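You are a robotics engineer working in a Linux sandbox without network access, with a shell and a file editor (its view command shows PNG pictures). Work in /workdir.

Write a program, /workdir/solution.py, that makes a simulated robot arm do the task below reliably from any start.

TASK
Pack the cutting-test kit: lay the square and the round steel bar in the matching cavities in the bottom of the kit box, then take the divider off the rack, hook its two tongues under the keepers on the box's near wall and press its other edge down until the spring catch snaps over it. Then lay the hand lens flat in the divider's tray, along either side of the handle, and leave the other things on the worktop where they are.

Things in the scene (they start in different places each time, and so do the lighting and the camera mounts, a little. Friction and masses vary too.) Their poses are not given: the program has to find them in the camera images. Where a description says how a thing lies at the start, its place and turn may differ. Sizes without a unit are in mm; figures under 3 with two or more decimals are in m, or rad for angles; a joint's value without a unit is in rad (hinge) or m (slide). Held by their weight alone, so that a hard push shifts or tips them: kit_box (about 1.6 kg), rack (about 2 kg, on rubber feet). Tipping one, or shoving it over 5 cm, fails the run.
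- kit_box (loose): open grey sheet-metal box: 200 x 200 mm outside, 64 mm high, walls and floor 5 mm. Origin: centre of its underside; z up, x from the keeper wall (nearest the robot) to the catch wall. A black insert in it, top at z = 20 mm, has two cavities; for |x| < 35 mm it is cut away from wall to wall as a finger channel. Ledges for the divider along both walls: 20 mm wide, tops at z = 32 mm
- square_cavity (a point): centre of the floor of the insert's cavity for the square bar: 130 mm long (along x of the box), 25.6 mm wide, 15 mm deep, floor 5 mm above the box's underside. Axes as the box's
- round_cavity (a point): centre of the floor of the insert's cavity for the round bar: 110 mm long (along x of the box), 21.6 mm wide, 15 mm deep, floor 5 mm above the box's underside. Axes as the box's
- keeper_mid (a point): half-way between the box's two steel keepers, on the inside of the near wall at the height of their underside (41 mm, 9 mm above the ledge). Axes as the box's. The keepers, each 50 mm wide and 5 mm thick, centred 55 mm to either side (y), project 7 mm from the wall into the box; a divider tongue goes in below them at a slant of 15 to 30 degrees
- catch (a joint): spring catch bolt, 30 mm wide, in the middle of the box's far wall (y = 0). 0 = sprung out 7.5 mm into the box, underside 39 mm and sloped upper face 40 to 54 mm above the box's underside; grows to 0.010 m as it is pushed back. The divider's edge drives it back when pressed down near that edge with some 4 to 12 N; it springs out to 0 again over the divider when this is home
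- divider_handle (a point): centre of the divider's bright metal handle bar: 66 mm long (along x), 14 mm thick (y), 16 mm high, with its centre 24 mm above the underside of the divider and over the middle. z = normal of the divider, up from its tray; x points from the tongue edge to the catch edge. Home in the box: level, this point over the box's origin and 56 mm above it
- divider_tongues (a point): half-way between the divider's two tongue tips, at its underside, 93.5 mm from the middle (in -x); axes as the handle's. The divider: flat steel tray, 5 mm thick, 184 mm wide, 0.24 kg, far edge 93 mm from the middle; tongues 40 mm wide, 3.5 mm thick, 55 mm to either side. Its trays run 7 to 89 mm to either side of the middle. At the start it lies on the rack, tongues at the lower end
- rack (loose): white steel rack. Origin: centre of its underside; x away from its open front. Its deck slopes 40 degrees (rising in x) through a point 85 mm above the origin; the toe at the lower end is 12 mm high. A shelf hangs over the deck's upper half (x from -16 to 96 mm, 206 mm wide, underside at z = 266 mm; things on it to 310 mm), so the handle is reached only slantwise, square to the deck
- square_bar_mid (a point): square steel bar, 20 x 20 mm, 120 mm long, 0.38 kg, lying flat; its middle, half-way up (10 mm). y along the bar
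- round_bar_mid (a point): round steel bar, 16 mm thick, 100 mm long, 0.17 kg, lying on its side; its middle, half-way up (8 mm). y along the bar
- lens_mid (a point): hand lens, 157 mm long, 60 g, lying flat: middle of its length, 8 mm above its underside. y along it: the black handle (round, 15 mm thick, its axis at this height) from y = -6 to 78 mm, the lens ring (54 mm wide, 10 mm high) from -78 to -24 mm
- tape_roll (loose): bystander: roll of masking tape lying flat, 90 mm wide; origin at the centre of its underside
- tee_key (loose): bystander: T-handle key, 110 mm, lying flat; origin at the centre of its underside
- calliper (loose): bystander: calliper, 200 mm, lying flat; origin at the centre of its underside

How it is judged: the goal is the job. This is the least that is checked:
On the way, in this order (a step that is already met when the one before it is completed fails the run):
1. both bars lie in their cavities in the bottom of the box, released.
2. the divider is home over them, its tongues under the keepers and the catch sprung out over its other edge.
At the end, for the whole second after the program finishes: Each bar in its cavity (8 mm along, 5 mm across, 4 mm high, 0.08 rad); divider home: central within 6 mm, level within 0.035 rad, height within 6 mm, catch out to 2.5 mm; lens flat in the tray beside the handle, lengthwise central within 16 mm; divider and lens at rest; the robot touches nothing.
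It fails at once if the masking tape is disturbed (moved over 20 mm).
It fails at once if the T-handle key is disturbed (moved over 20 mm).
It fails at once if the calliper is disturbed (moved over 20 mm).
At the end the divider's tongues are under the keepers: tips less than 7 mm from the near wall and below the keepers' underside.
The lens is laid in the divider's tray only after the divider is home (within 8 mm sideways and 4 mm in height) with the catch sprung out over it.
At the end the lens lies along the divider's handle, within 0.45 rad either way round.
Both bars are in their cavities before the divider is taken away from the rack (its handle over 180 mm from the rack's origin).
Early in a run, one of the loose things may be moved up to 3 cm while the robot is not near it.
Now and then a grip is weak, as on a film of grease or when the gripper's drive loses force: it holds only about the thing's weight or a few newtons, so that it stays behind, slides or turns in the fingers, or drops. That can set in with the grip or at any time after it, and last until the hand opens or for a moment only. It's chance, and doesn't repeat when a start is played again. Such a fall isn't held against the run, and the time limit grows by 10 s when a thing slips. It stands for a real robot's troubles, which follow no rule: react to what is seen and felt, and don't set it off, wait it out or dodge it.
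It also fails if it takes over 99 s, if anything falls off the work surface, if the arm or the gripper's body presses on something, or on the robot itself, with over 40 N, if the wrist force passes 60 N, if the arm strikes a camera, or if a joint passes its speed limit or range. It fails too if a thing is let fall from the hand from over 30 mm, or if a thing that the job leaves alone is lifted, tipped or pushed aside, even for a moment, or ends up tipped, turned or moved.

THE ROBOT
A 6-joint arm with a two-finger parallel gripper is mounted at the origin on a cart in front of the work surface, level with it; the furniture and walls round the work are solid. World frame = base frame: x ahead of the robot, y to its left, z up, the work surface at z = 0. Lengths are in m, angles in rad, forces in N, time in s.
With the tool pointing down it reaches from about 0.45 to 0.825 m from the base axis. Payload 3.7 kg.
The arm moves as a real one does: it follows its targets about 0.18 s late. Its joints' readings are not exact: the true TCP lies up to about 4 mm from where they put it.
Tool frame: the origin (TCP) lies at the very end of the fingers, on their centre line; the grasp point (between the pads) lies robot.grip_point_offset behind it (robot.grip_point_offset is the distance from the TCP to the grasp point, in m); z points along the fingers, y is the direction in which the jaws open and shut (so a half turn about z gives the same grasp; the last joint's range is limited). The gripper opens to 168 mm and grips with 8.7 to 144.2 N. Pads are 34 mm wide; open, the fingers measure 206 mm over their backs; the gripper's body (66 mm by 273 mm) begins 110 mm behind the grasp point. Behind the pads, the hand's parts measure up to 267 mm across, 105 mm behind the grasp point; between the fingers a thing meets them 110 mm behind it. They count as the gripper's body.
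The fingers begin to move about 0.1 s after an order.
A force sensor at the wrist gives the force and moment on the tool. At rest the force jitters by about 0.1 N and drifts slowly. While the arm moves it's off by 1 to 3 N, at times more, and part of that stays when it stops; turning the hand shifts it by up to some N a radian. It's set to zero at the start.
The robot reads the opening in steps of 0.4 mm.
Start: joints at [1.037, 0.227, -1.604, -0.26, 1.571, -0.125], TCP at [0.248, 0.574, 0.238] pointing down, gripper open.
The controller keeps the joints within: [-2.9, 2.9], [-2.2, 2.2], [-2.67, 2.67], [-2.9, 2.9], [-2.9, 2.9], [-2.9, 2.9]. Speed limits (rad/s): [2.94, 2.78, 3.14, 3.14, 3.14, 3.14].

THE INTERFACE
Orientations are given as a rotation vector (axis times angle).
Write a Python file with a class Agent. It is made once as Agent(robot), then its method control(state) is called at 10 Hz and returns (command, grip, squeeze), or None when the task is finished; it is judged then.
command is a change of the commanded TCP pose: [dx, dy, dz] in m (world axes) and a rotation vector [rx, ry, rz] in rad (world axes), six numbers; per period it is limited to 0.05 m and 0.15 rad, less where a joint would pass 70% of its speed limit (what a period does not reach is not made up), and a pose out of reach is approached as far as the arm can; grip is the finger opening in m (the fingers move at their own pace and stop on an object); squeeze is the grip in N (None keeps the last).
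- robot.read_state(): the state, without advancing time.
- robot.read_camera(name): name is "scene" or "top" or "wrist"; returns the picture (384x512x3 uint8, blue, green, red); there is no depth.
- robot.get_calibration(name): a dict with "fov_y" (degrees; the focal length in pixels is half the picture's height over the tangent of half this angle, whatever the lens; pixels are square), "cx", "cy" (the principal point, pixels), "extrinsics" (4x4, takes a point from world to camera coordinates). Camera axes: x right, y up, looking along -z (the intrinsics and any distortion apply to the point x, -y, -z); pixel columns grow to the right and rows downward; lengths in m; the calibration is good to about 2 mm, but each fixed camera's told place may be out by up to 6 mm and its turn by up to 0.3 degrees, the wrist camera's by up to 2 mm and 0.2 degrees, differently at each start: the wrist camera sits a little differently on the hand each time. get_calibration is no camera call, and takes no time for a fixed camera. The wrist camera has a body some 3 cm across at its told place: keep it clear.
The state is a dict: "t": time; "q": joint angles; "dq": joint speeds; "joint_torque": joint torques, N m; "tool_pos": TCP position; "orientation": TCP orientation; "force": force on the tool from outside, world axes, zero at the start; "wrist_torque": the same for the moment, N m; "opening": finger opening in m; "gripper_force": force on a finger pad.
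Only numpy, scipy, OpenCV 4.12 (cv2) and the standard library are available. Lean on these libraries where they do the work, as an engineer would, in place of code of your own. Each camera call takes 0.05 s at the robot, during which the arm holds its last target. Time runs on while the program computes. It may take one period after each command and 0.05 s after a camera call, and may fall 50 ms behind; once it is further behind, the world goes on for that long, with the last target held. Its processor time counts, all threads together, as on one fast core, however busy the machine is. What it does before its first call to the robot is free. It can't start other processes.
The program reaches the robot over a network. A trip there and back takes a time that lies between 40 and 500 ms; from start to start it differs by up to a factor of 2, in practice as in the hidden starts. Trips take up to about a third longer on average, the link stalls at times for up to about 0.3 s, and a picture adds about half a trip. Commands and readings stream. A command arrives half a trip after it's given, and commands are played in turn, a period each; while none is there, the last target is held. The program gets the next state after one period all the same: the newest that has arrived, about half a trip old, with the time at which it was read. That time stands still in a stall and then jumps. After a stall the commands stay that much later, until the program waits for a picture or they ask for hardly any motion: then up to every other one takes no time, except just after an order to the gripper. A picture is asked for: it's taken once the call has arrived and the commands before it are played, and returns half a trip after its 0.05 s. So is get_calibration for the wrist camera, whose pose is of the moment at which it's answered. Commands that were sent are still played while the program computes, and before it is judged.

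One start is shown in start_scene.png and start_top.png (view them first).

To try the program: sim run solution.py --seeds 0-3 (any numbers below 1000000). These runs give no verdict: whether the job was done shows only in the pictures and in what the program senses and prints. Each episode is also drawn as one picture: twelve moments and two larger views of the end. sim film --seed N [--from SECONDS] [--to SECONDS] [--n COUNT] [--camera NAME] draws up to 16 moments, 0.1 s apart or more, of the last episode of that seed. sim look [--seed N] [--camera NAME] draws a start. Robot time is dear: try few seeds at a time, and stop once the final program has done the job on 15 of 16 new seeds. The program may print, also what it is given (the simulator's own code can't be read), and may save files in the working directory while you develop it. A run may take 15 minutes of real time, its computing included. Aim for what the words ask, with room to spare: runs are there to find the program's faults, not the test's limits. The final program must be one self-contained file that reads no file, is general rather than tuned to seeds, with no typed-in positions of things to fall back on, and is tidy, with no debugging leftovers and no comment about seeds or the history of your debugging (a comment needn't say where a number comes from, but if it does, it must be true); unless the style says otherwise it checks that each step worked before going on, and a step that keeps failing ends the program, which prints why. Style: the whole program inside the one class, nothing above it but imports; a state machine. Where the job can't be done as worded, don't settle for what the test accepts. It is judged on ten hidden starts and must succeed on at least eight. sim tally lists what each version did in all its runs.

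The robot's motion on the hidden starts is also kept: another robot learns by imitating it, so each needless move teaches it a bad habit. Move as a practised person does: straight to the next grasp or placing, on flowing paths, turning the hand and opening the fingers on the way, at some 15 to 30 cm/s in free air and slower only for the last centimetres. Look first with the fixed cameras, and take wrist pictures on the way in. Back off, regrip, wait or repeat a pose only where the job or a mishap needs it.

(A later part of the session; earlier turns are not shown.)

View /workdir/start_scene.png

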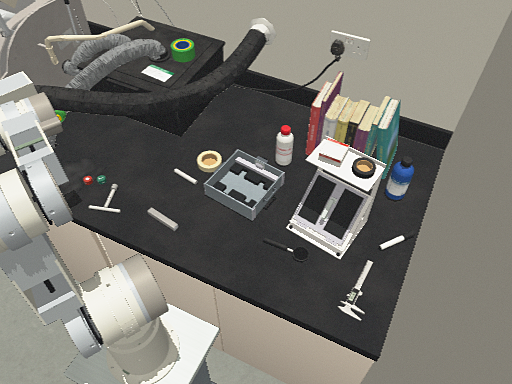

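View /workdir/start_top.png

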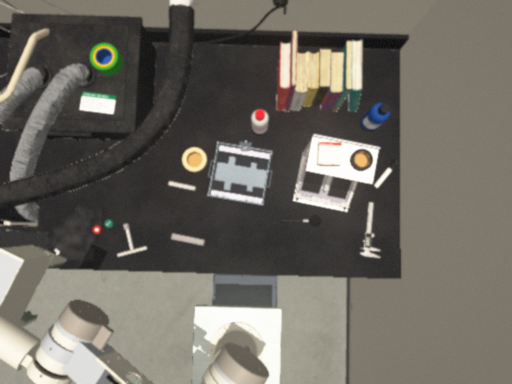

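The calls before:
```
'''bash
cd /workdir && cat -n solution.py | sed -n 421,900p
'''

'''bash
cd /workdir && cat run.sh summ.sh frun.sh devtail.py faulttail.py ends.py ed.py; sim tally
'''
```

```text
   421	        if quality < (0.5 if name == "lens" else 0.62):
   422	            return None
   423	        if name == "divider" or frame[2, 3] > self.floor + self.THINGS[name].rest + 0.003:
   424	            self.askew_view = view
   425	        return frame
   426	
   427	    def fit_askew(self, views, guess):
   428	        """Fit the present thing as lying flat or, if that fits clearly better, as leaning with one end down."""
   429	        name = self.job
   430	        thing, model = self.THINGS[name], self.models[name]
   431	        if name == "divider":
   432	            return self.fit(views, model, guess, (0.02, 0.02, 0.02, 0.2, 0.2, 0.2), (10, 6, 3, 2, 2), 0.8)
   433	        model = self.unsigned(model) if name in self.BARS else model
   434	        eye, to_box = views[-1].camera[:3, 3], np.linalg.inv(self.frames["box"])
   435	        yaw, length = self.coords(guess)[3], thing.half[0]
   436	        fits = []
   437	        for level, tilt in product((0, self.TRAY) if name == "lens" else (0, self.BOX_FLOOR, self.INSERT), (0, 0.2, -0.2, 0.6, -0.6)):
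   438	            height = self.floor + level + thing.rest
   439	            middle = eye + (guess[:3, 3] - eye) * (height + length * abs(np.sin(tilt)) - eye[2]) / (guess[2, 3] - eye[2])
   440	            start, foot = self.pose(*middle, yaw, tilt), np.array([-np.sign(tilt) * length, 0, 0])
   441	            if (np.abs(self.apply(to_box @ start, foot)[:2]).max() < 0.1) != (level > 0):
   442	                continue
   443	            spread = (0.02, 0.02, 0.02) + ((0.3 * (name == "square"), 0.25) if tilt else (0, 0)) + (0.15,)
   444	            quality, frame = self.fit(views, model, start, spread, (10, 6, 3, 2), 0.8, (foot, height))
   445	            if frame[2, 3] > height - 0.002:
   446	                fits.append((quality - 0.05 * (tilt != 0), self.pose(*self.coords(frame)[:5])))
   447	        return max(fits, key=lambda fit: fit[0], default=(0, guess))
   448	
   449	    # ------------------------------------------------------------------ choosing postures
   450	
   451	    def place_of(self, name, like=None):
   452	        """The frame of a thing once it is packed; a bar or the lens points the same way as the frame 'like'."""
   453	        thing, box = self.THINGS[name], self.frames["box"]
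   454	        if name == "divider":
   455	            return box @ self.pose(z=self.LEDGE)
   456	        turn = np.pi * (like is not None and like[:3, 0] @ box[:3, 0] < 0)
   457	        if name == "lens":
   458	            return box @ self.pose(0.002, thing.side, self.TRAY + thing.rest, turn)
   459	        return box @ self.pose(0, thing.side, self.BOX_FLOOR + thing.rest, turn)
   460	
   461	    def hooked(self, x, height, slant):
   462	        """The divider's frame with its tongue tips at x in the box, a height above the ledge."""
   463	        return self.frames["box"] @ self.pose(x, 0, self.LEDGE + height, tilt=slant) @ self.pose(x=self.TONGUE)
   464	
   465	    def lifted(self, grasp):
   466	        """Where the hand goes first with a thing it has taken."""
   467	        if self.job == "divider":
   468	            return grasp @ self.pose(z=0.07)
   469	        return self.pose(*(0.035 * grasp[:2, 2]), 0.045) @ grasp
   470	
   471	    def grasp_options(self):
   472	        """The ways to take the present thing: (cost, hand frame, width, whether it must be put aside first)."""
   473	        name = self.job
   474	        thing, frame = self.THINGS[name], self.frames[name]
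   475	        if name == "divider":
   476	            return [(lean, frame @ self.pose(z=0.0125 + 0.008 * lean, tilt=lean), thing.width, False) for lean in (0, 0.12, 0.24)]
   477	        depth = thing.rest - self.TIP_GAP - 0.001 * (name != "round")
   478	        leans = (0, 0.15, 0.25, 0.35, 0.45, 0.55, 0.65) + ((-0.2,) if self.askew_view else ())
   479	        shifts = (0, -0.015) if name == "lens" else (0, -0.008, -0.016, 0.008) + ((-0.035, 0.035) if self.askew_view else ())
   480	        ways = list(product((0, 2), leans, shifts))
   481	        if name in self.spare and name in self.BARS and abs(frame[2, 0]) < 0.05:
   482	            ways += product((1, -1), leans, (0,))
   483	        headings = np.array([self.target[3], self.coords(self.frames["box"])[3]])
   484	        options = []
   485	        for quarters, lean, shift in ways:
   486	            by_ends = quarters % 2 == 1
   487	            x = (1 - quarters) * (thing.grip_x + shift) if name == "lens" else shift + np.clip(0.03 * lean, 0, 0.008)
   488	            grasp = frame @ self.pose(yaw=quarters * np.pi / 2) @ self.pose(x, 0, self.PAD_HALF * abs(np.sin(lean)) - depth, tilt=lean)
   489	            yaw, tilt = self.coords(grasp)[3:5]
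   490	            aside = by_ends or name in self.BARS and not -0.0105 < x < 0.014
   491	            if abs(yaw) < 2.5 and (name in self.spare or not aside):
   492	                # Leaning a little puts the camera over the middle of a bar, where it sees both ends sharply.
   493	                cost = abs(lean - 0.1 * (name != "lens")) + 0.3 * abs(tilt - lean) + 15 * abs(shift)
   494	                cost += 0.15 * np.abs(yaw - headings).sum() + 0.4 * (name == "lens" and quarters != 0)
   495	                options.append((cost + 1.2 * aside, grasp, 2 * thing.half[0] if by_ends else thing.width, aside))
   496	        return options
   497	
   498	    def plan_grasp(self):
   499	        """Choose the most upright, most central grasp that leaves the hand room where it takes and where it lays."""
   500	        best_cost = np.inf
   501	        for cost, grasp, width, aside in sorted(self.grasp_options(), key=lambda option: option[0]):
   502	            if cost >= best_cost:
   503	                break
   504	            body, fingers = self.gaps(np.array([grasp, grasp @ self.pose(z=self.HOVER), self.lifted(grasp)]), width + 0.01)
   505	            cost += self.crowding(body) + 10 * (fingers.min() < 0.001)
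   506	            if cost < best_cost and not aside:
   507	                cost += self.plan_placing(np.linalg.inv(grasp) @ self.frames[self.job])[0]
   508	            if cost < best_cost:
   509	                best_cost, self.grasp, self.width, self.aside = cost, grasp, width, aside
   510	        if best_cost > 10:
   511	            raise self.Mishap("there is no room for the hand", "done")
   512	
   513	    def plan_placing(self, held, aside=False):
   514	        """Cost and hand frames of the way down to the thing's place. The round bar lets the hand lean sideways."""
   515	        name, grip = self.job, np.linalg.inv(held)
   516	        if name == "divider":
   517	            way = ([self.frames["box"] @ self.pose(z=z) for z in (0.1, 0.07, 0.049)] if aside
   518	                   else [self.hooked(-0.082, 0.048, self.SLANT), self.hooked(-0.094, 0, 0)])
   519	            way = [frame @ grip for frame in way]
   520	            return self.crowding(self.gaps(np.array(way), 0.03)[0] + 0.012), way
   521	        place = self.spare[name].copy() if aside else self.place_of(name)
   522	        if aside:
   523	            place[2, 3] = self.floor + self.THINGS[name].rest
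   524	        heading = self.target[3] if aside else self.coords(place)[3]
   525	        if np.cos(self.coords(place @ grip)[3] - heading) < 0:
   526	            grip = self.pose(yaw=np.pi) @ grip
   527	        best_cost, best = np.inf, None
   528	        for roll in (0, 0.1, 0.17, 0.24) if name == "round" and not aside else (0,):
   529	            if 1.3 * roll >= best_cost:
   530	                break
   531	            down = place @ self.pose(z=0.001 + 0.026 * roll, roll=-roll) @ grip
   532	            height = 0.06 if name == "lens" and not aside else 0.083
   533	            way = [self.pose(*(0.15 * roll * place[:2, 1]), height) @ down, self.pose(z=0.036) @ down, down]
   534	            cost = 1.3 * roll + self.crowding(self.gaps(np.array(way), 0.03)[0])
   535	            if cost < best_cost:
   536	                best_cost, best = cost, way
   537	        return best_cost, best
   538	
   539	    def plan_lookout(self, spot, height):
   540	        """A hand frame with room round it from which the wrist camera has a clear view of the spot."""
   541	        options = list(product((0, 0.5, -0.5, 1.2, -1.2), (0, 0.2, 0.4, 0.65)))
   542	        hands = np.array([self.pose(*spot[:2, 3], 0.03, np.clip(self.target[3], -1.2, 1.2) + turn, tilt) @ self.pose(-0.045, 0, height)
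   543	                          for turn, tilt in options])
   544	        body, fingers = self.gaps(hands, 0.05)
   545	        costs = [0.5 * abs(turn) + tilt + self.crowding(np.minimum(b, f)) for (turn, tilt), b, f in zip(options, body, fingers)]
   546	        return hands[np.argmin(costs)]
   547	
   548	    def crowding(self, gaps):
   549	        return 30 * max(self.ROOM - gaps.min(), 0) + 10 * (gaps.min() < 0.008)
   550	
   551	    # ------------------------------------------------------------------ keeping clear
   552	
   553	    def build_obstacles(self):
   554	        def line(*corners):
   555	            return np.vstack([np.linspace(a, b, int(np.linalg.norm(np.subtract(b, a)) / 12) + 2)
   556	                              for a, b in zip(corners[:-1], corners[1:])]) / 1000
   557	
   558	        def loop(x0, x1, y, z0, z1):
   559	            return line((x1, y, z1), (x0, y, z0), (x0, -y, z0), (x1, -y, z1))
   560	
   561	        rack = [loop(-16, 96, 103, z, z) for z in (266, 288, 310)]
   562	        rack += [loop(-90, 72, 103, 25, 160), line((85, 103, 150), (85, 103, 266))]
   563	        box = [loop(-97, 97, 97, 64, 64), line((97, 97, 64), (97, -97, 64))]
   564	        box += [line((x, 95, 32), (x, -95, 32)) for x in (-75, 75)]
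   565	        box += [line((x, 95, 20), (x, -95, 20)) for x in (-55, -35, 35, 55)]
   566	        self.outlines = dict(rack=np.vstack(rack), box=np.vstack(box))
   567	        self.hose = CubicSpline(np.arange(len(self.HOSE)), self.HOSE)(np.linspace(0, len(self.HOSE) - 1, 50))
   568	
   569	    def gaps(self, hands, opening, held=None):
   570	        """For each hand frame: the room round the gripper's body and arm, and round the fingers and their load."""
   571	        points = np.vstack([self.hose] + [self.apply(self.frames[n], p) for n, p in self.outlines.items()])
   572	        radius = np.where(np.arange(len(points)) < len(self.hose), self.HOSE_RADIUS, 0)
   573	        local = hands[:, :3, :3].transpose(0, 2, 1) @ (points.T - hands[:, :3, 3:])
   574	
   575	        def gap(local, centre, half):
   576	            beyond = np.abs(local - np.reshape(centre, (3, 1))) - np.reshape(half, (3, 1))
   577	            return (np.sqrt(np.square(np.maximum(beyond, 0)).sum(1)) + np.minimum(beyond.max(1), 0) - radius).min(1)
   578	
   579	        joints, forearm_end = self.joints(hands)
   580	        shoulder_room = np.hypot(np.linalg.norm(forearm_end[:, :2], axis=1), np.maximum(forearm_end[:, 2] - 0.15, 0)) - 0.18
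   581	        body = np.min([gap(local, (0, 0, 0.19), (0.033, 0.1365, 0.073)), gap(local, (0, 0, 0.31), (0.04, 0.04, 0.05)),
   582	                       gap(local, self.mount[:3, 3], (0.022, 0.022, 0.022)), shoulder_room, forearm_end[:, 2] - 0.08,
   583	                       0.25 * (self.JOINT_RANGES - np.abs(joints)).min(1)], axis=0)
   584	        fingers = gap(local, (0, 0, 0.06), (self.PAD_HALF, opening / 2 + self.FINGER, 0.06))
   585	        if held is not None:
   586	            load = gap(held[:3, :3].T @ (local - held[:3, 3:]), (0, 0, 0), self.THINGS[self.job].half)
   587	            fingers = np.minimum(fingers, load)
   588	        return body, fingers
   589	
   590	    def joints(self, hands):
   591	        """Inverse kinematics, elbow up: the joint angles and the place of the fourth joint."""
   592	        wrist = hands[:, :3, 3] + 0.3134 * hands[:, :3, 2]
   593	        radius = np.linalg.norm(wrist[:, :2], axis=1)
   594	        q1 = np.arctan2(wrist[:, 1], wrist[:, 0]) - np.arcsin(np.minimum(0.078 / radius, 1))
   595	        base = Rotation.from_euler("z", q1[:, None])
   596	        flange = Rotation.from_matrix(hands[:, :3, :3] @ np.array([[0, 0, 1], [1, 0, 0], [0, 1, 0]]))
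   597	        pitch, q5, q6 = (base.inv() * flange).as_euler("YZY").T
   598	        x = np.sqrt(np.maximum(radius ** 2 - 0.078 ** 2, 0)) - 0.2302 * np.sin(pitch)
   599	        z = wrist[:, 2] - 0.3096 - 0.2302 * np.cos(pitch)
   600	        upper, fore = 0.3346, 0.3257
   601	        bend = np.arccos(np.clip((x ** 2 + z ** 2 - upper ** 2 - fore ** 2) / (2 * upper * fore), -1, 1))
   602	        q2 = np.arctan2(x, z) - np.arctan2(fore * np.sin(bend), upper + fore * np.cos(bend))
   603	        return np.c_[q1, q2, -bend, pitch - q2 - bend, q5, -q6], base.apply(np.c_[x, np.full_like(x, 0.078), z + 0.3096])
   604	
   605	    # ------------------------------------------------------------------ moving
   606	
   607	    def command(self, target):
   608	        old, new = self.pose(*self.target), self.pose(*target)
   609	        self.trail = 0.52 * (self.trail + self.target - target)
   610	        self.target = np.array(target)
   611	        return np.r_[new[:3, 3] - old[:3, 3], Rotation.from_matrix(new[:3, :3] @ old[:3, :3].T).as_rotvec()]
   612	
   613	    def pause(self, periods):
   614	        for _ in range(periods):
   615	            yield self.target
   616	
   617	    def wait_for_fingers(self):
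   618	        """Wait until the fingers have moved and stopped."""
   619	        last = self.now
   620	        for count in range(15):
   621	            yield self.target
   622	            still = self.now["t"] > last["t"] and abs(self.now["opening"] - last["opening"]) < 0.0005
   623	            there = self.now["gripper_force"] > 1 if self.grip == 0 else abs(self.now["opening"] - self.grip) < 0.002
   624	            if there and (still or self.grip > 0) or still and count > 8:
   625	                return
   626	            last = self.now
   627	
   628	    def release(self, extra):
   629	        self.grip, self.held = self.width + extra, None
   630	        yield from self.pause(3)
   631	
   632	    def watch(self, force, limit, goal, settle):
   633	        """Stop if the grip is lost or the wrist force changes by more than the limit; True if the move is over."""
   634	        hand = self.hand(self.now)
   635	        if self.held is not None and self.now["opening"] < self.width - 0.005:
   636	            stayed = np.linalg.norm(hand[:3, 3] - self.grasp[:3, 3]) < 0.035
   637	            if not stayed:
   638	                self.frames[self.job] = hand @ self.held
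   639	            self.held, self.leave = None, []
   640	            raise self.Mishap("it has slipped out of the fingers", "approach" if stayed and self.state == "carry" else "search")
   641	        if np.linalg.norm(self.now["force"] - force) > limit:
   642	            yield self.coords(hand)
   643	            yield from self.pause(3)
   644	            self.leave = [self.pose(z=0.04) @ hand]
< truncated lines 225-243 >
... (corners[k + 1] - corners[k]) * min(0.5, blend / sides[k])
   664	            path.append((1 - u) ** 2 * a + 2 * u * (1 - u) * corners[k] + u ** 2 * b)
   665	        return np.vstack(path + [corners[-1:]])
   666	
   667	    @staticmethod
   668	    def resample(at, s, path):
   669	        return np.column_stack([np.interp(at, s, column) for column in path.T])
   670	
   671	    def travel(self, goal, opening=None):
   672	        """Leave the last place and go to the goal, bending the straight path just enough to keep clear."""
   673	        head = [self.target] + [self.coords(frame) for frame in self.leave]
   674	        start, end = head[-1], self.coords(goal)
   675	        straight = np.linspace(start, end, 4)[1:3]
   676	        leaving = self.distances(np.array(head))[-1]
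   677	        width = opening or self.now["opening"]
   678	
   679	        def room(path):
   680	            body, fingers = self.gaps(self.poses(path), width, self.held)
   681	            return np.array([body, np.minimum(fingers, path[:, 2] - 0.04)])
   682	
   683	        def vias(bend):
   684	            return straight + np.c_[bend.reshape(2, 5) / (1, 1, 1, self.TURN_LENGTH, self.TURN_LENGTH), [0, 0]]
   685	
   686	        def room_along(bend):
   687	            path = self.rounded([*head, *vias(bend), end], 0.1)
   688	            s = self.distances(path)
   689	            return room(self.resample(leaving + (s[-1] - leaving) * share, s, path))
   690	
   691	        share = np.linspace(0.02, 0.98, 22)
   692	        first, last = np.minimum(room(np.array([start, end])), self.ROOM).T
   693	        length = self.distances(np.array([start, end]))[-1]
   694	        wanted = np.minimum(self.ROOM, np.minimum(first[:, None] + 0.15 * length * share, last[:, None] + 0.15 * length * (1 - share)))
   695	        bend = np.zeros(10)
   696	        if (wanted - room_along(bend)).max() > 0.003:
   697	            bend = least_squares(lambda b: np.r_[b, 12 * np.maximum(wanted - room_along(b), 0).ravel()],
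   698	                                 bend, x_scale=0.04, ftol=0.03, max_nfev=12).x
   699	            if (np.minimum(wanted - 0.008, 0.002) > room_along(bend)).any():
   700	                raise self.Mishap("there is no clear path", "done")
   701	        way, self.leave = self.leave + list(self.poses(vias(bend))) + [goal], []
   702	        yield from self.follow(way, self.TRAVEL_SPEED, opening=(leaving, opening) if opening else None)
   703	
   704	    def follow(self, way, speed, landing=None, slow=0.008, blend=0.1, limit=25, settle=0.0, opening=None):
   705	        """Move through hand frames without stopping, watching the wrist force and the grip.
   706	
   707	        landing: the speed for the last stretch, which is 'slow' long; limit: the most force to put up with;
   708	        settle: this near the end, more force means that the load is down and ends the move;
   709	        opening: (distance along the way, new finger opening).
   710	        """
   711	        path = self.rounded([self.target] + [self.coords(frame) for frame in way], blend)
   712	        along = self.distances(path)
   713	        if along[-1] < 1e-4:
   714	            return
   715	        s = np.linspace(0, along[-1], int(along[-1] / 0.002) + 8)
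   716	        path = self.resample(s, along, path)
   717	        step = np.diff(s)
   718	        joint_rates = np.abs(np.gradient(self.joints(self.poses(path))[0], s, axis=0)) / self.JOINT_SPEEDS
   719	        bend = np.linalg.norm(np.gradient(np.gradient(path[:, :3], s, axis=0), s, axis=0), axis=1)
   720	        v = np.minimum(speed, np.minimum(0.58 / (joint_rates.max(1) + 1e-6), np.sqrt(1.5 * self.ACCELERATION / (bend + 1e-6))))
   721	        v = np.minimum(v, (landing or 0.025) + 4 * np.maximum(s[-1] - s - (slow if landing else 0), 0))
   722	        v[0] = v[-1] = 0
   723	        for k in range(1, len(v)):
   724	            v[k] = min(v[k], np.sqrt(v[k - 1] ** 2 + 2 * self.ACCELERATION * step[k - 1]))
   725	        for k in range(len(v) - 2, -1, -1):
   726	            v[k] = min(v[k], np.sqrt(v[k + 1] ** 2 + 2 * self.ACCELERATION * step[k]))
   727	        times = np.r_[0, np.cumsum(2 * step / (v[1:] + v[:-1]))]
   728	        ticks = np.linspace(0, times[-1], int(np.ceil(times[-1] / self.PERIOD)) + 1)[1:]
   729	        force = self.now["force"]
   730	        for *target, distance in self.resample(ticks, times, np.c_[path, s]):
   731	            if opening and distance > opening[0]:
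   732	                self.grip = opening[1]
   733	            yield target
   734	            if (yield from self.watch(force, limit, way[-1], settle)):
   735	                return
   736	        for _ in range(6 if landing and self.held is not None else 0):
   737	            yield self.target
   738	            if np.linalg.norm(self.now["tool_pos"] - self.target[:3]) < 0.004 or (yield from self.watch(force, limit, way[-1], settle)):
   739	                return
   740	
   741	    # ------------------------------------------------------------------ frames
   742	
   743	    @staticmethod
   744	    def poses(coords):
   745	        frames = np.tile(np.eye(4), (len(coords), 1, 1))
   746	        frames[:, :3, :3] = Rotation.from_euler("ZYX", coords[:, 3:] * (1, -1, 1)).as_matrix()
   747	        frames[:, :3, 3] = coords[:, :3]
   748	        return frames
   749	
   750	    def pose(self, x=0.0, y=0.0, z=0.0, yaw=0.0, tilt=0.0, roll=0.0):
   751	        """A frame; positive tilt raises its x axis."""
   752	        return self.poses(np.array([[x, y, z, yaw, tilt, roll]], float))[0]
   753	
   754	    @staticmethod
   755	    def coords(frame):
   756	        """The inverse of pose()."""
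   757	        return np.array([*frame[:3, 3], np.arctan2(frame[1, 0], frame[0, 0]),
   758	                         np.arcsin(np.clip(frame[2, 0], -1, 1)), np.arctan2(frame[2, 1], frame[2, 2])])
   759	
   760	    @staticmethod
   761	    def rigid(shift, rotvec):
   762	        frame = np.eye(4)
   763	        frame[:3, :3], frame[:3, 3] = Rotation.from_rotvec(rotvec).as_matrix(), shift
   764	        return frame
   765	
   766	    @staticmethod
   767	    def apply(frame, points):
   768	        return points @ frame[:3, :3].T + frame[:3, 3]
   769	
   770	    def hand(self, state):
   771	        return self.rigid(state["tool_pos"], state["orientation"]) @ self.FLIP
   772	
   773	    # ------------------------------------------------------------------ edge models (mm)
   774	
   775	    @staticmethod
   776	    def edge(corners, heights, sign, step=6.0, weight=1.0):
   777	        """Edge points along a polyline that has the part on its left.
   778	
   779	        Each point has a profile of places, of which a camera sees the outermost as the outline.
   780	        sign: 1 if the part is brighter than its surroundings, -1 if darker, 0 if it may be either.
   781	        """
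   782	        rows = []
   783	        for a, b in zip(np.array(corners[:-1], float), np.array(corners[1:], float)):
   784	            length = np.linalg.norm(b - a)
   785	            for u in np.linspace(2 / length, 1 - 2 / length, max(2, round(length / step))):
   786	                profile = [[*(a + u * (b - a)), z] for z in np.linspace(heights[0], heights[-1], 9)]
   787	                rows.append((profile, [*(b - a) / length, 0], sign, weight))
   788	        return rows
   789	
   790	    @staticmethod
   791	    def rod(x0, x1, radius, sign, step=6.0, weight=1.0):
   792	        """Edge points along both sides of a cylinder on the x axis."""
   793	        arc = np.linspace(-1.2, 1.2, 9)
   794	        return [(np.c_[np.full(9, x), side * radius * np.cos(arc), radius * np.sin(arc)], [-side, 0, 0], sign, weight)
   795	                for side in (1, -1) for x in np.linspace(x0 + 2, x1 - 2, round((x1 - x0) / step))]
   796	
   797	    def ends(self, x0, x1, half_width, half_height, weight):
   798	        heights = (-half_height, half_height)
   799	        return (self.edge([(x1, -half_width), (x1, half_width)], heights, 1, 3, weight)
   800	                + self.edge([(x0, half_width), (x0, -half_width)], heights, 1, 3, weight))
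   801	
   802	    @staticmethod
   803	    def model(rows, level, enough=0.6, dark=()):
   804	        """level: height of its main edges; enough: share of them a fit must find; dark: places that look dark."""
   805	        profile, tangent, sign, weight = (np.array(column, float) for column in zip(*rows))
   806	        return SimpleNamespace(profile=profile / 1000, tangent=tangent, sign=sign, weight=weight,
   807	                               level=level / 1000, enough=enough, dark=np.reshape(dark, (-1, 2)) / 1000)
   808	
   809	    @staticmethod
   810	    def unsigned(model):
   811	        """The model for a background that may be brighter or darker than the thing."""
   812	        return SimpleNamespace(**{**vars(model), "sign": 0 * model.sign})
   813	
   814	    def build_models(self):
   815	        edge, rod, ends = self.edge, self.rod, self.ends
   816	
   817	        def halo(x, y):
   818	            return list(product(np.linspace(-x, x, 7), (-y, y))) + list(product((-x, x), (-6, 0, 6)))
   819	
   820	        def on_rack(rows):
   821	            turn, shift = self.on_rack[:3, :3], 1000 * self.on_rack[:3, 3]
   822	            return [(np.dot(profile, turn.T) + shift, turn @ tangent, *rest) for profile, tangent, *rest in rows]
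   823	
   824	        insert = np.array([(35, 93), (35, 54.8), (65, 54.8), (65, 29.2), (35, 29.2), (35, -31.2),
   825	                           (55, -31.2), (55, -52.8), (35, -52.8), (35, -93)])
   826	        walls = [[(99.6, -78), (99.6, -28)], [(99.6, 28), (99.6, 78)], [(78, 99.6), (38, 99.6)], [(-38, 99.6), (-78, 99.6)]]
   827	        rim = [row for side, wall in product((1, -1), walls) for row in edge(side * np.array(wall), (0, 64), 1, 8)]
   828	        box = (rim + edge(insert, (5, 20), -1) + edge(insert[::-1] * (-1, 1), (7, 20), -1)
   829	               + edge([(75, 90), (75, -90)], (20, 32), 1, 10) + edge([(-75, -90), (-75, 90)], (20, 32), 1, 10))
   830	        mats, low_mats = [], []
   831	        for y0, y1 in ((15.5, 83), (-83, -15.5)):
   832	            mats += edge([(-67, y0), (83, y0), (83, y1), (-67, y1), (-67, y0)], (5.5,), -1, 7)
   833	            low_mats += edge([(0, y1), (-67, y1), (-67, y0), (0, y0)], (5.5,), -1, 12)
   834	        shelf = edge([(90, 103), (-16, 103), (-16, -103), (90, -103)], (266, 270), 1, 10)
   835	        rack = shelf + edge([(97, -103), (97, 103)], (270, 286), 1, 14) + on_rack(low_mats)
   836	        square = (edge([(-60, -10), (60, -10)], (-10, 10), 1) + edge([(60, 10), (-60, 10)], (-10, 10), 1)
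   837	                  + ends(-60, 60, 8, 10, 3))
   838	        arc = np.linspace(-2.6, 2.6, 19)
   839	        circle = np.c_[np.cos(arc), np.sin(arc)]
   840	        ring = edge(26.6 * circle + (51.3, 0), (-2, 2), 0, 9, 0.4) + edge(24 * circle + (51.3, 0), (2,), -1, 9, 0.4)
   841	        lens = rod(5.5, 24.5, 4.5, 1, 3, 2) + ends(5, 24.5, 3.5, 2, 2) + rod(-76, 2, 7, 0, 6, 0.5) + ring
   842	        lens_dark = list(product((-60, -40, -25, -10, 45, 60), (-12, 0, 12))) + [(16, -20), (16, 20)]
   843	        self.models = dict(
   844	            box=self.model(box, 18, 0.5), rim=self.model(rim, 64), rack=self.model(rack, 270),
   845	            shelf=self.model(shelf, 270), divider=self.model(mats, 5.5),
   846	            square=self.model(square, 5, dark=halo(72, 23)),
   847	            round=self.model(rod(-50, 50, 8, 1) + ends(-50, 50, 5, 7.7, 4), 0, dark=halo(60, 19)),
   848	            lens=self.model(lens, 0, 0.5, lens_dark))
   849	
   850	    # ------------------------------------------------------------------ seeing
   851	
   852	    def look(self, name):
   853	        """Take a picture. The view holds it with its camera's frame and a mask of what the hand does not hide."""
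   854	        image = self.robot.read_camera(name)
   855	        self.now = self.robot.read_state()
   856	        calibration = self.cameras[name]
   857	        view = SimpleNamespace(image=image, grey=cv2.GaussianBlur(image.astype(np.float32).mean(2), (0, 0), 0.6),
   858	                               clear=np.ones(image.shape[:2], np.uint8), ignored=np.zeros(image.shape[:2], np.uint8),
   859	                               focal=image.shape[0] / 2 / np.tan(np.radians(calibration["fov_y"]) / 2),
   860	                               centre=np.array([calibration["cx"], calibration["cy"]]),
   861	                               camera=np.linalg.inv(calibration["extrinsics"]))
   862	        if name == "wrist":
   863	            # The picture is a little older than the newest reading, and the arm was still settling.
   864	            hand = self.pose(*(self.coords(self.hand(self.now)) + np.repeat([0.55, 0.8], 3) * self.trail))
   865	            view.hand, view.camera = hand, hand @ self.mount
   866	            for side in (1, -1):
   867	                finger = self.pose(0, side * (self.now["opening"] + self.FINGER) / 2, 0.06)
   868	                self.mask(view, hand @ finger, (0.016, self.FINGER / 2, 0.06))
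   869	            view.clear[270:] = 0
   870	            view.hand_clear = view.clear.copy()
   871	            if self.held is not None:
   872	                self.mask(view, hand @ self.held, np.add(self.THINGS[self.job].half, (0.002, 0.002, 0)))
   873	            for bar in self.BARS:
   874	                if self.job in self.BARS and bar not in self.jobs:
   875	                    self.hide_bar(view, bar)
   876	        self.trail *= 0.2
   877	        return view
   878	
   879	    @staticmethod
   880	    def with_mask(view, clear):
   881	        """A copy of the view with another mask and no edges ignored."""
   882	        return SimpleNamespace(**{**vars(view), "clear": clear.copy(), "ignored": 0 * view.ignored})
   883	
   884	    def hide_bar(self, view, name):
   885	        self.mask(view, self.place_of(name), np.add(self.THINGS[name].half, (0.005, 0.004, 0)))
   886	
   887	    def ignore_edges(self, view, model, frame):
   888	        """Keep a known thing's edges from being taken for another's."""
   889	        _, pixels, normal = self.outline(view, model, frame)
   890	        for pixel, along in zip(pixels, 5 * normal[:, ::-1] * (1, -1)):
   891	            cv2.line(view.ignored, np.rint(pixel - along).astype(int), np.rint(pixel + along).astype(int), 1, 2)
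   892	
   893	    def mask(self, view, frame, half):
   894	        corners = self.project(view, frame, np.array(list(product((-1, 1), repeat=3))) * half)
   895	        cv2.fillConvexPoly(view.clear, cv2.convexHull(np.rint(corners).astype(np.int32)), 0)
   896	
   897	    def calibrate_mount(self, view):
   898	        """Correct the wrist camera's seat by the outline of the green pads against the beige hand."""
   899	        rows = []
   900	        for side in (1, -1):
```

```text
#!/bin/bash
cat solution.py devtail.py > dev.py
sim run dev.py --seeds $1 > /tmp/out_$1.txt
python3 - <<P
import re,os,shutil
t=open('/tmp/out_$1.txt').read()
for s,b in re.findall(r'seed (\d+): (.*?)(?=\nseed \d+:|\Z)',t,re.S):
    m=re.search(r'DIR (\S+)',b)
    if m:
        shutil.rmtree('runs/s'+s,ignore_errors=True);os.rename(m[1],'runs/s'+s);open('runs/s%s/out.txt'%s,'w').write(b)
P
cat /tmp/out_$1.txt
grep -E "^seed|peaks| s: |Error|Trace|File|catch" /tmp/out_$1.txt | grep -v drawn | sed 's/(forces smoothed.*limit)//'
#!/bin/bash
# frun.sh seed 'faults'
(cat solution.py devtail.py; echo "FAULTS=$2"; cat faulttail.py) > fdev$1.py
sim run fdev$1.py --seeds $1 > /tmp/out_$1.txt; rm fdev$1.py
d=$(grep -o 'runs/[0-9_]*' /tmp/out_$1.txt | head -1); rm -rf runs/s$1; mv $d runs/s$1; cp /tmp/out_$1.txt runs/s$1/out.txt
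grep -E "^seed|peaks| s: |Error|Trace|File|TRUE|FOUND" /tmp/out_$1.txt | grep -v drawn | sed 's/(forces smoothed.*limit)//'


import pickle as _pk, os as _os, time as _tm
_Base = Agent
class Agent(_Base):
    def __init__(s, robot):
        super().__init__(robot); s.log=[]; s.last=None; s.nv=0
        s.dir='runs/%d_%d'%(_tm.time()*1000%1e9,_os.getpid()); _os.makedirs(s.dir); print('DIR',s.dir)
        s.f=open(s.dir+'/log.pk','wb')
        np.set_printoptions(precision=4,suppress=True,linewidth=200)
    def put(s,*a): _pk.dump(a,s.f); s.f.flush()
    def look(s,name):
        b=s.now; v=super().look(name); v.id=s.nv; s.nv+=1
        s.put('view',v.id,name,s.state,list(s.jobs),vars(v),b,s.now,dict(s.frames),s.held,s.mount); return v
    def fit(s,views,model,frame,spread,*aa):
        q,f=super().fit(views,model,frame,spread,*aa)
        n=[k for k,m in s.models.items() if m.profile is model.profile]
        s.put('fit',[v.id for v in views],n,q,frame,f,s.state)
        if s.state not in('survey','search') and not s.askew_view: print('   fit',views[0].id,n,'%.2f'%q,s.coords(f),'d',s.coords(np.linalg.inv(frame)@f))
        return q,f
    def find_fallen(s,v,r):
        f=super().find_fallen(v,r); s.put('found',v.id,s.job,f); print('   FOUND',v.id,None if f is None else s.coords(f)); return f
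    def catch_travel(s,v):
        r=super().catch_travel(v); print('   catch',r); return r
    def control(s,st):
        t=_tm.process_time(); r=super().control(st); t=_tm.process_time()-t
        s.put('tick',st,s.target,s.grip,s.squeeze,s.state,list(s.jobs),t)
        if s.state!=s.last: print('%.1f'%st['t'],s.state,s.jobs[:1],s.target,'cpu %.2f'%t); s.last=s.state
        return r

_Dev = Agent
class Agent(_Dev):
    def __init__(s,robot):
        super().__init__(robot); s.faults=dict(FAULTS)
    def state_carry(s):
        f=s.faults.pop(s.job,None)
        if f is None or s.aside: return (yield from super().state_carry())
        grip=np.linalg.inv(s.held)
        if grip[0,0]<0: grip=s.pose(yaw=np.pi)@grip
        at=s.frames['box']@s.pose(*f)@grip
        up=at.copy();up[2,3]=max(at[2,3]+.03,.11)
        yield from s.travel(up)
        yield from s.follow([at],.1,landing=.04)
        s.frames[s.job]=s.pose(.015,-.02)@at@s.held
        s.held=None;s.grip=s.width+.025
        yield from s.pause(6)
        print('   TRUE approx',s.coords(s.frames['box']@s.pose(*f)))
        raise s.Mishap('injected drop','search')
from rv import *
a=Agent(None);rows=[]
for s in sys.argv[1:]:
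    L=read(s);V=views(L);W=[w for w in V.values() if w.name=='wrist']
    pick=[]
    for c in (lambda w:w.at=='lay' and len(w.jobs)==3,lambda w:w.at=='press',lambda w:w.at=='lay' and len(w.jobs)==1):
        k=[w for w in W if c(w)]
        o=(255*(k[-1].image[30:290,60:460]/255.)**.7).astype(np.uint8) if k else np.zeros((260,400,3),np.uint8)
        cv2.putText(o,s,(5,15),0,.6,(0,255,255));pick.append(o)
    rows.append(np.hstack(pick))
    F=[e for e in L if e[0]=='fit' and e[2]]
    best={}
    for e in F:
        k=(e[1][0],e[2][0])
        if e[6] in('aim','lay','press') and (k not in best or e[3]>best[k][3]+.1): best[k]=e
    B=[(k,e) for k,e in best.items() if k[1] in('box','rim')];ref=B[-1][1][5]
    print(s,'floor %.1f'%(ref[2,3]*1000),' '.join(str((a.coords(np.linalg.solve(ref,e[5]))[:4]*1000).round(1)) for k,e in B[:-1]),
      '| z',[(k[1][:3],round(float(e[5][2,3]-ref[2,3]-a.THINGS[k[1]].rest)*1000,1)) for k,e in best.items() if e[6]=='aim' and k[1] in ('square','round')],
      '| div',[(a.coords(np.linalg.solve(ref,e[5]))*1000).round(1) for k,e in best.items() if k[1]=='divider' and e[6]=='press'][-1:])
rows+=[rows[0]*0]*(len(rows)%2);h=len(rows)//2
cv2.imwrite('/tmp/a.png',np.hstack([np.vstack(rows[:h]),np.vstack(rows[h:])]))
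class Ed:
    def __init__(s,f='solution.py'): s.f=f;s.s=open(f).read()
    def sub(s,a,b,new):
        i=s.s.index(a);j=s.s.index(b,i);s.s=s.s[:i]+new+s.s[j:]
    def rep(s,a,b,n=1):
        assert s.s.count(a)==n,(a,s.s.count(a));s.s=s.s.replace(a,b)
    def save(s): open(s.f,'w').write(s.s)
version 1, probe0.py: 2 runs, on seeds 0-1; peak wrist force 0 N, highest fall 0 mm, largest shift of a thing to be left alone 0 mm
version 2, probe0.py: 18 runs, on seeds 2-19; peak wrist force 0 N, highest fall 0 mm, largest shift of a thing to be left alone 0 mm
version 3, probe1.py: 1 runs, on seeds 0; peak wrist force 4 N, highest fall 0 mm, largest shift of a thing to be left alone 0 mm
version 4, probe2.py: 1 runs, on seeds 6; peak wrist force 43 N, highest fall 0 mm, largest shift of a thing to be left alone 0 mm
version 5, probe2.py: 1 runs, on seeds 6; peak wrist force 4 N, highest fall 0 mm, largest shift of a thing to be left alone 0 mm
version 6, probe3.py: 1 runs, on seeds 6; peak wrist force 60 N, highest fall 0 mm, largest shift of a thing to be left alone 0 mm
version 7, probe3.py: 1 runs, on seeds 6; peak wrist force 12 N, highest fall 0 mm, largest shift of a thing to be left alone 0 mm
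version 8, dev.py: 4 runs, on seeds 0-3; peak wrist force 14 N, highest fall 0 mm, largest shift of a thing to be left alone 0 mm
version 9, dev.py: 1 runs, on seeds 15; peak wrist force 11 N, highest fall 0 mm, largest shift of a thing to be left alone 0 mm
version 10, dev.py: 6 runs, on seeds 4-9; peak wrist force 16 N, highest fall 8 mm, largest shift of a thing to be left alone 0 mm
version 11, fdev11.py: 1 runs, on seeds 11; peak wrist force 7 N, highest fall 11 mm, largest shift of a thing to be left alone 7 mm
version 12, fdev10.py: 1 runs, on seeds 10; peak wrist force 29 N, highest fall 6 mm, largest shift of a thing to be left alone 0 mm
The program as it stands hasn't run.
```

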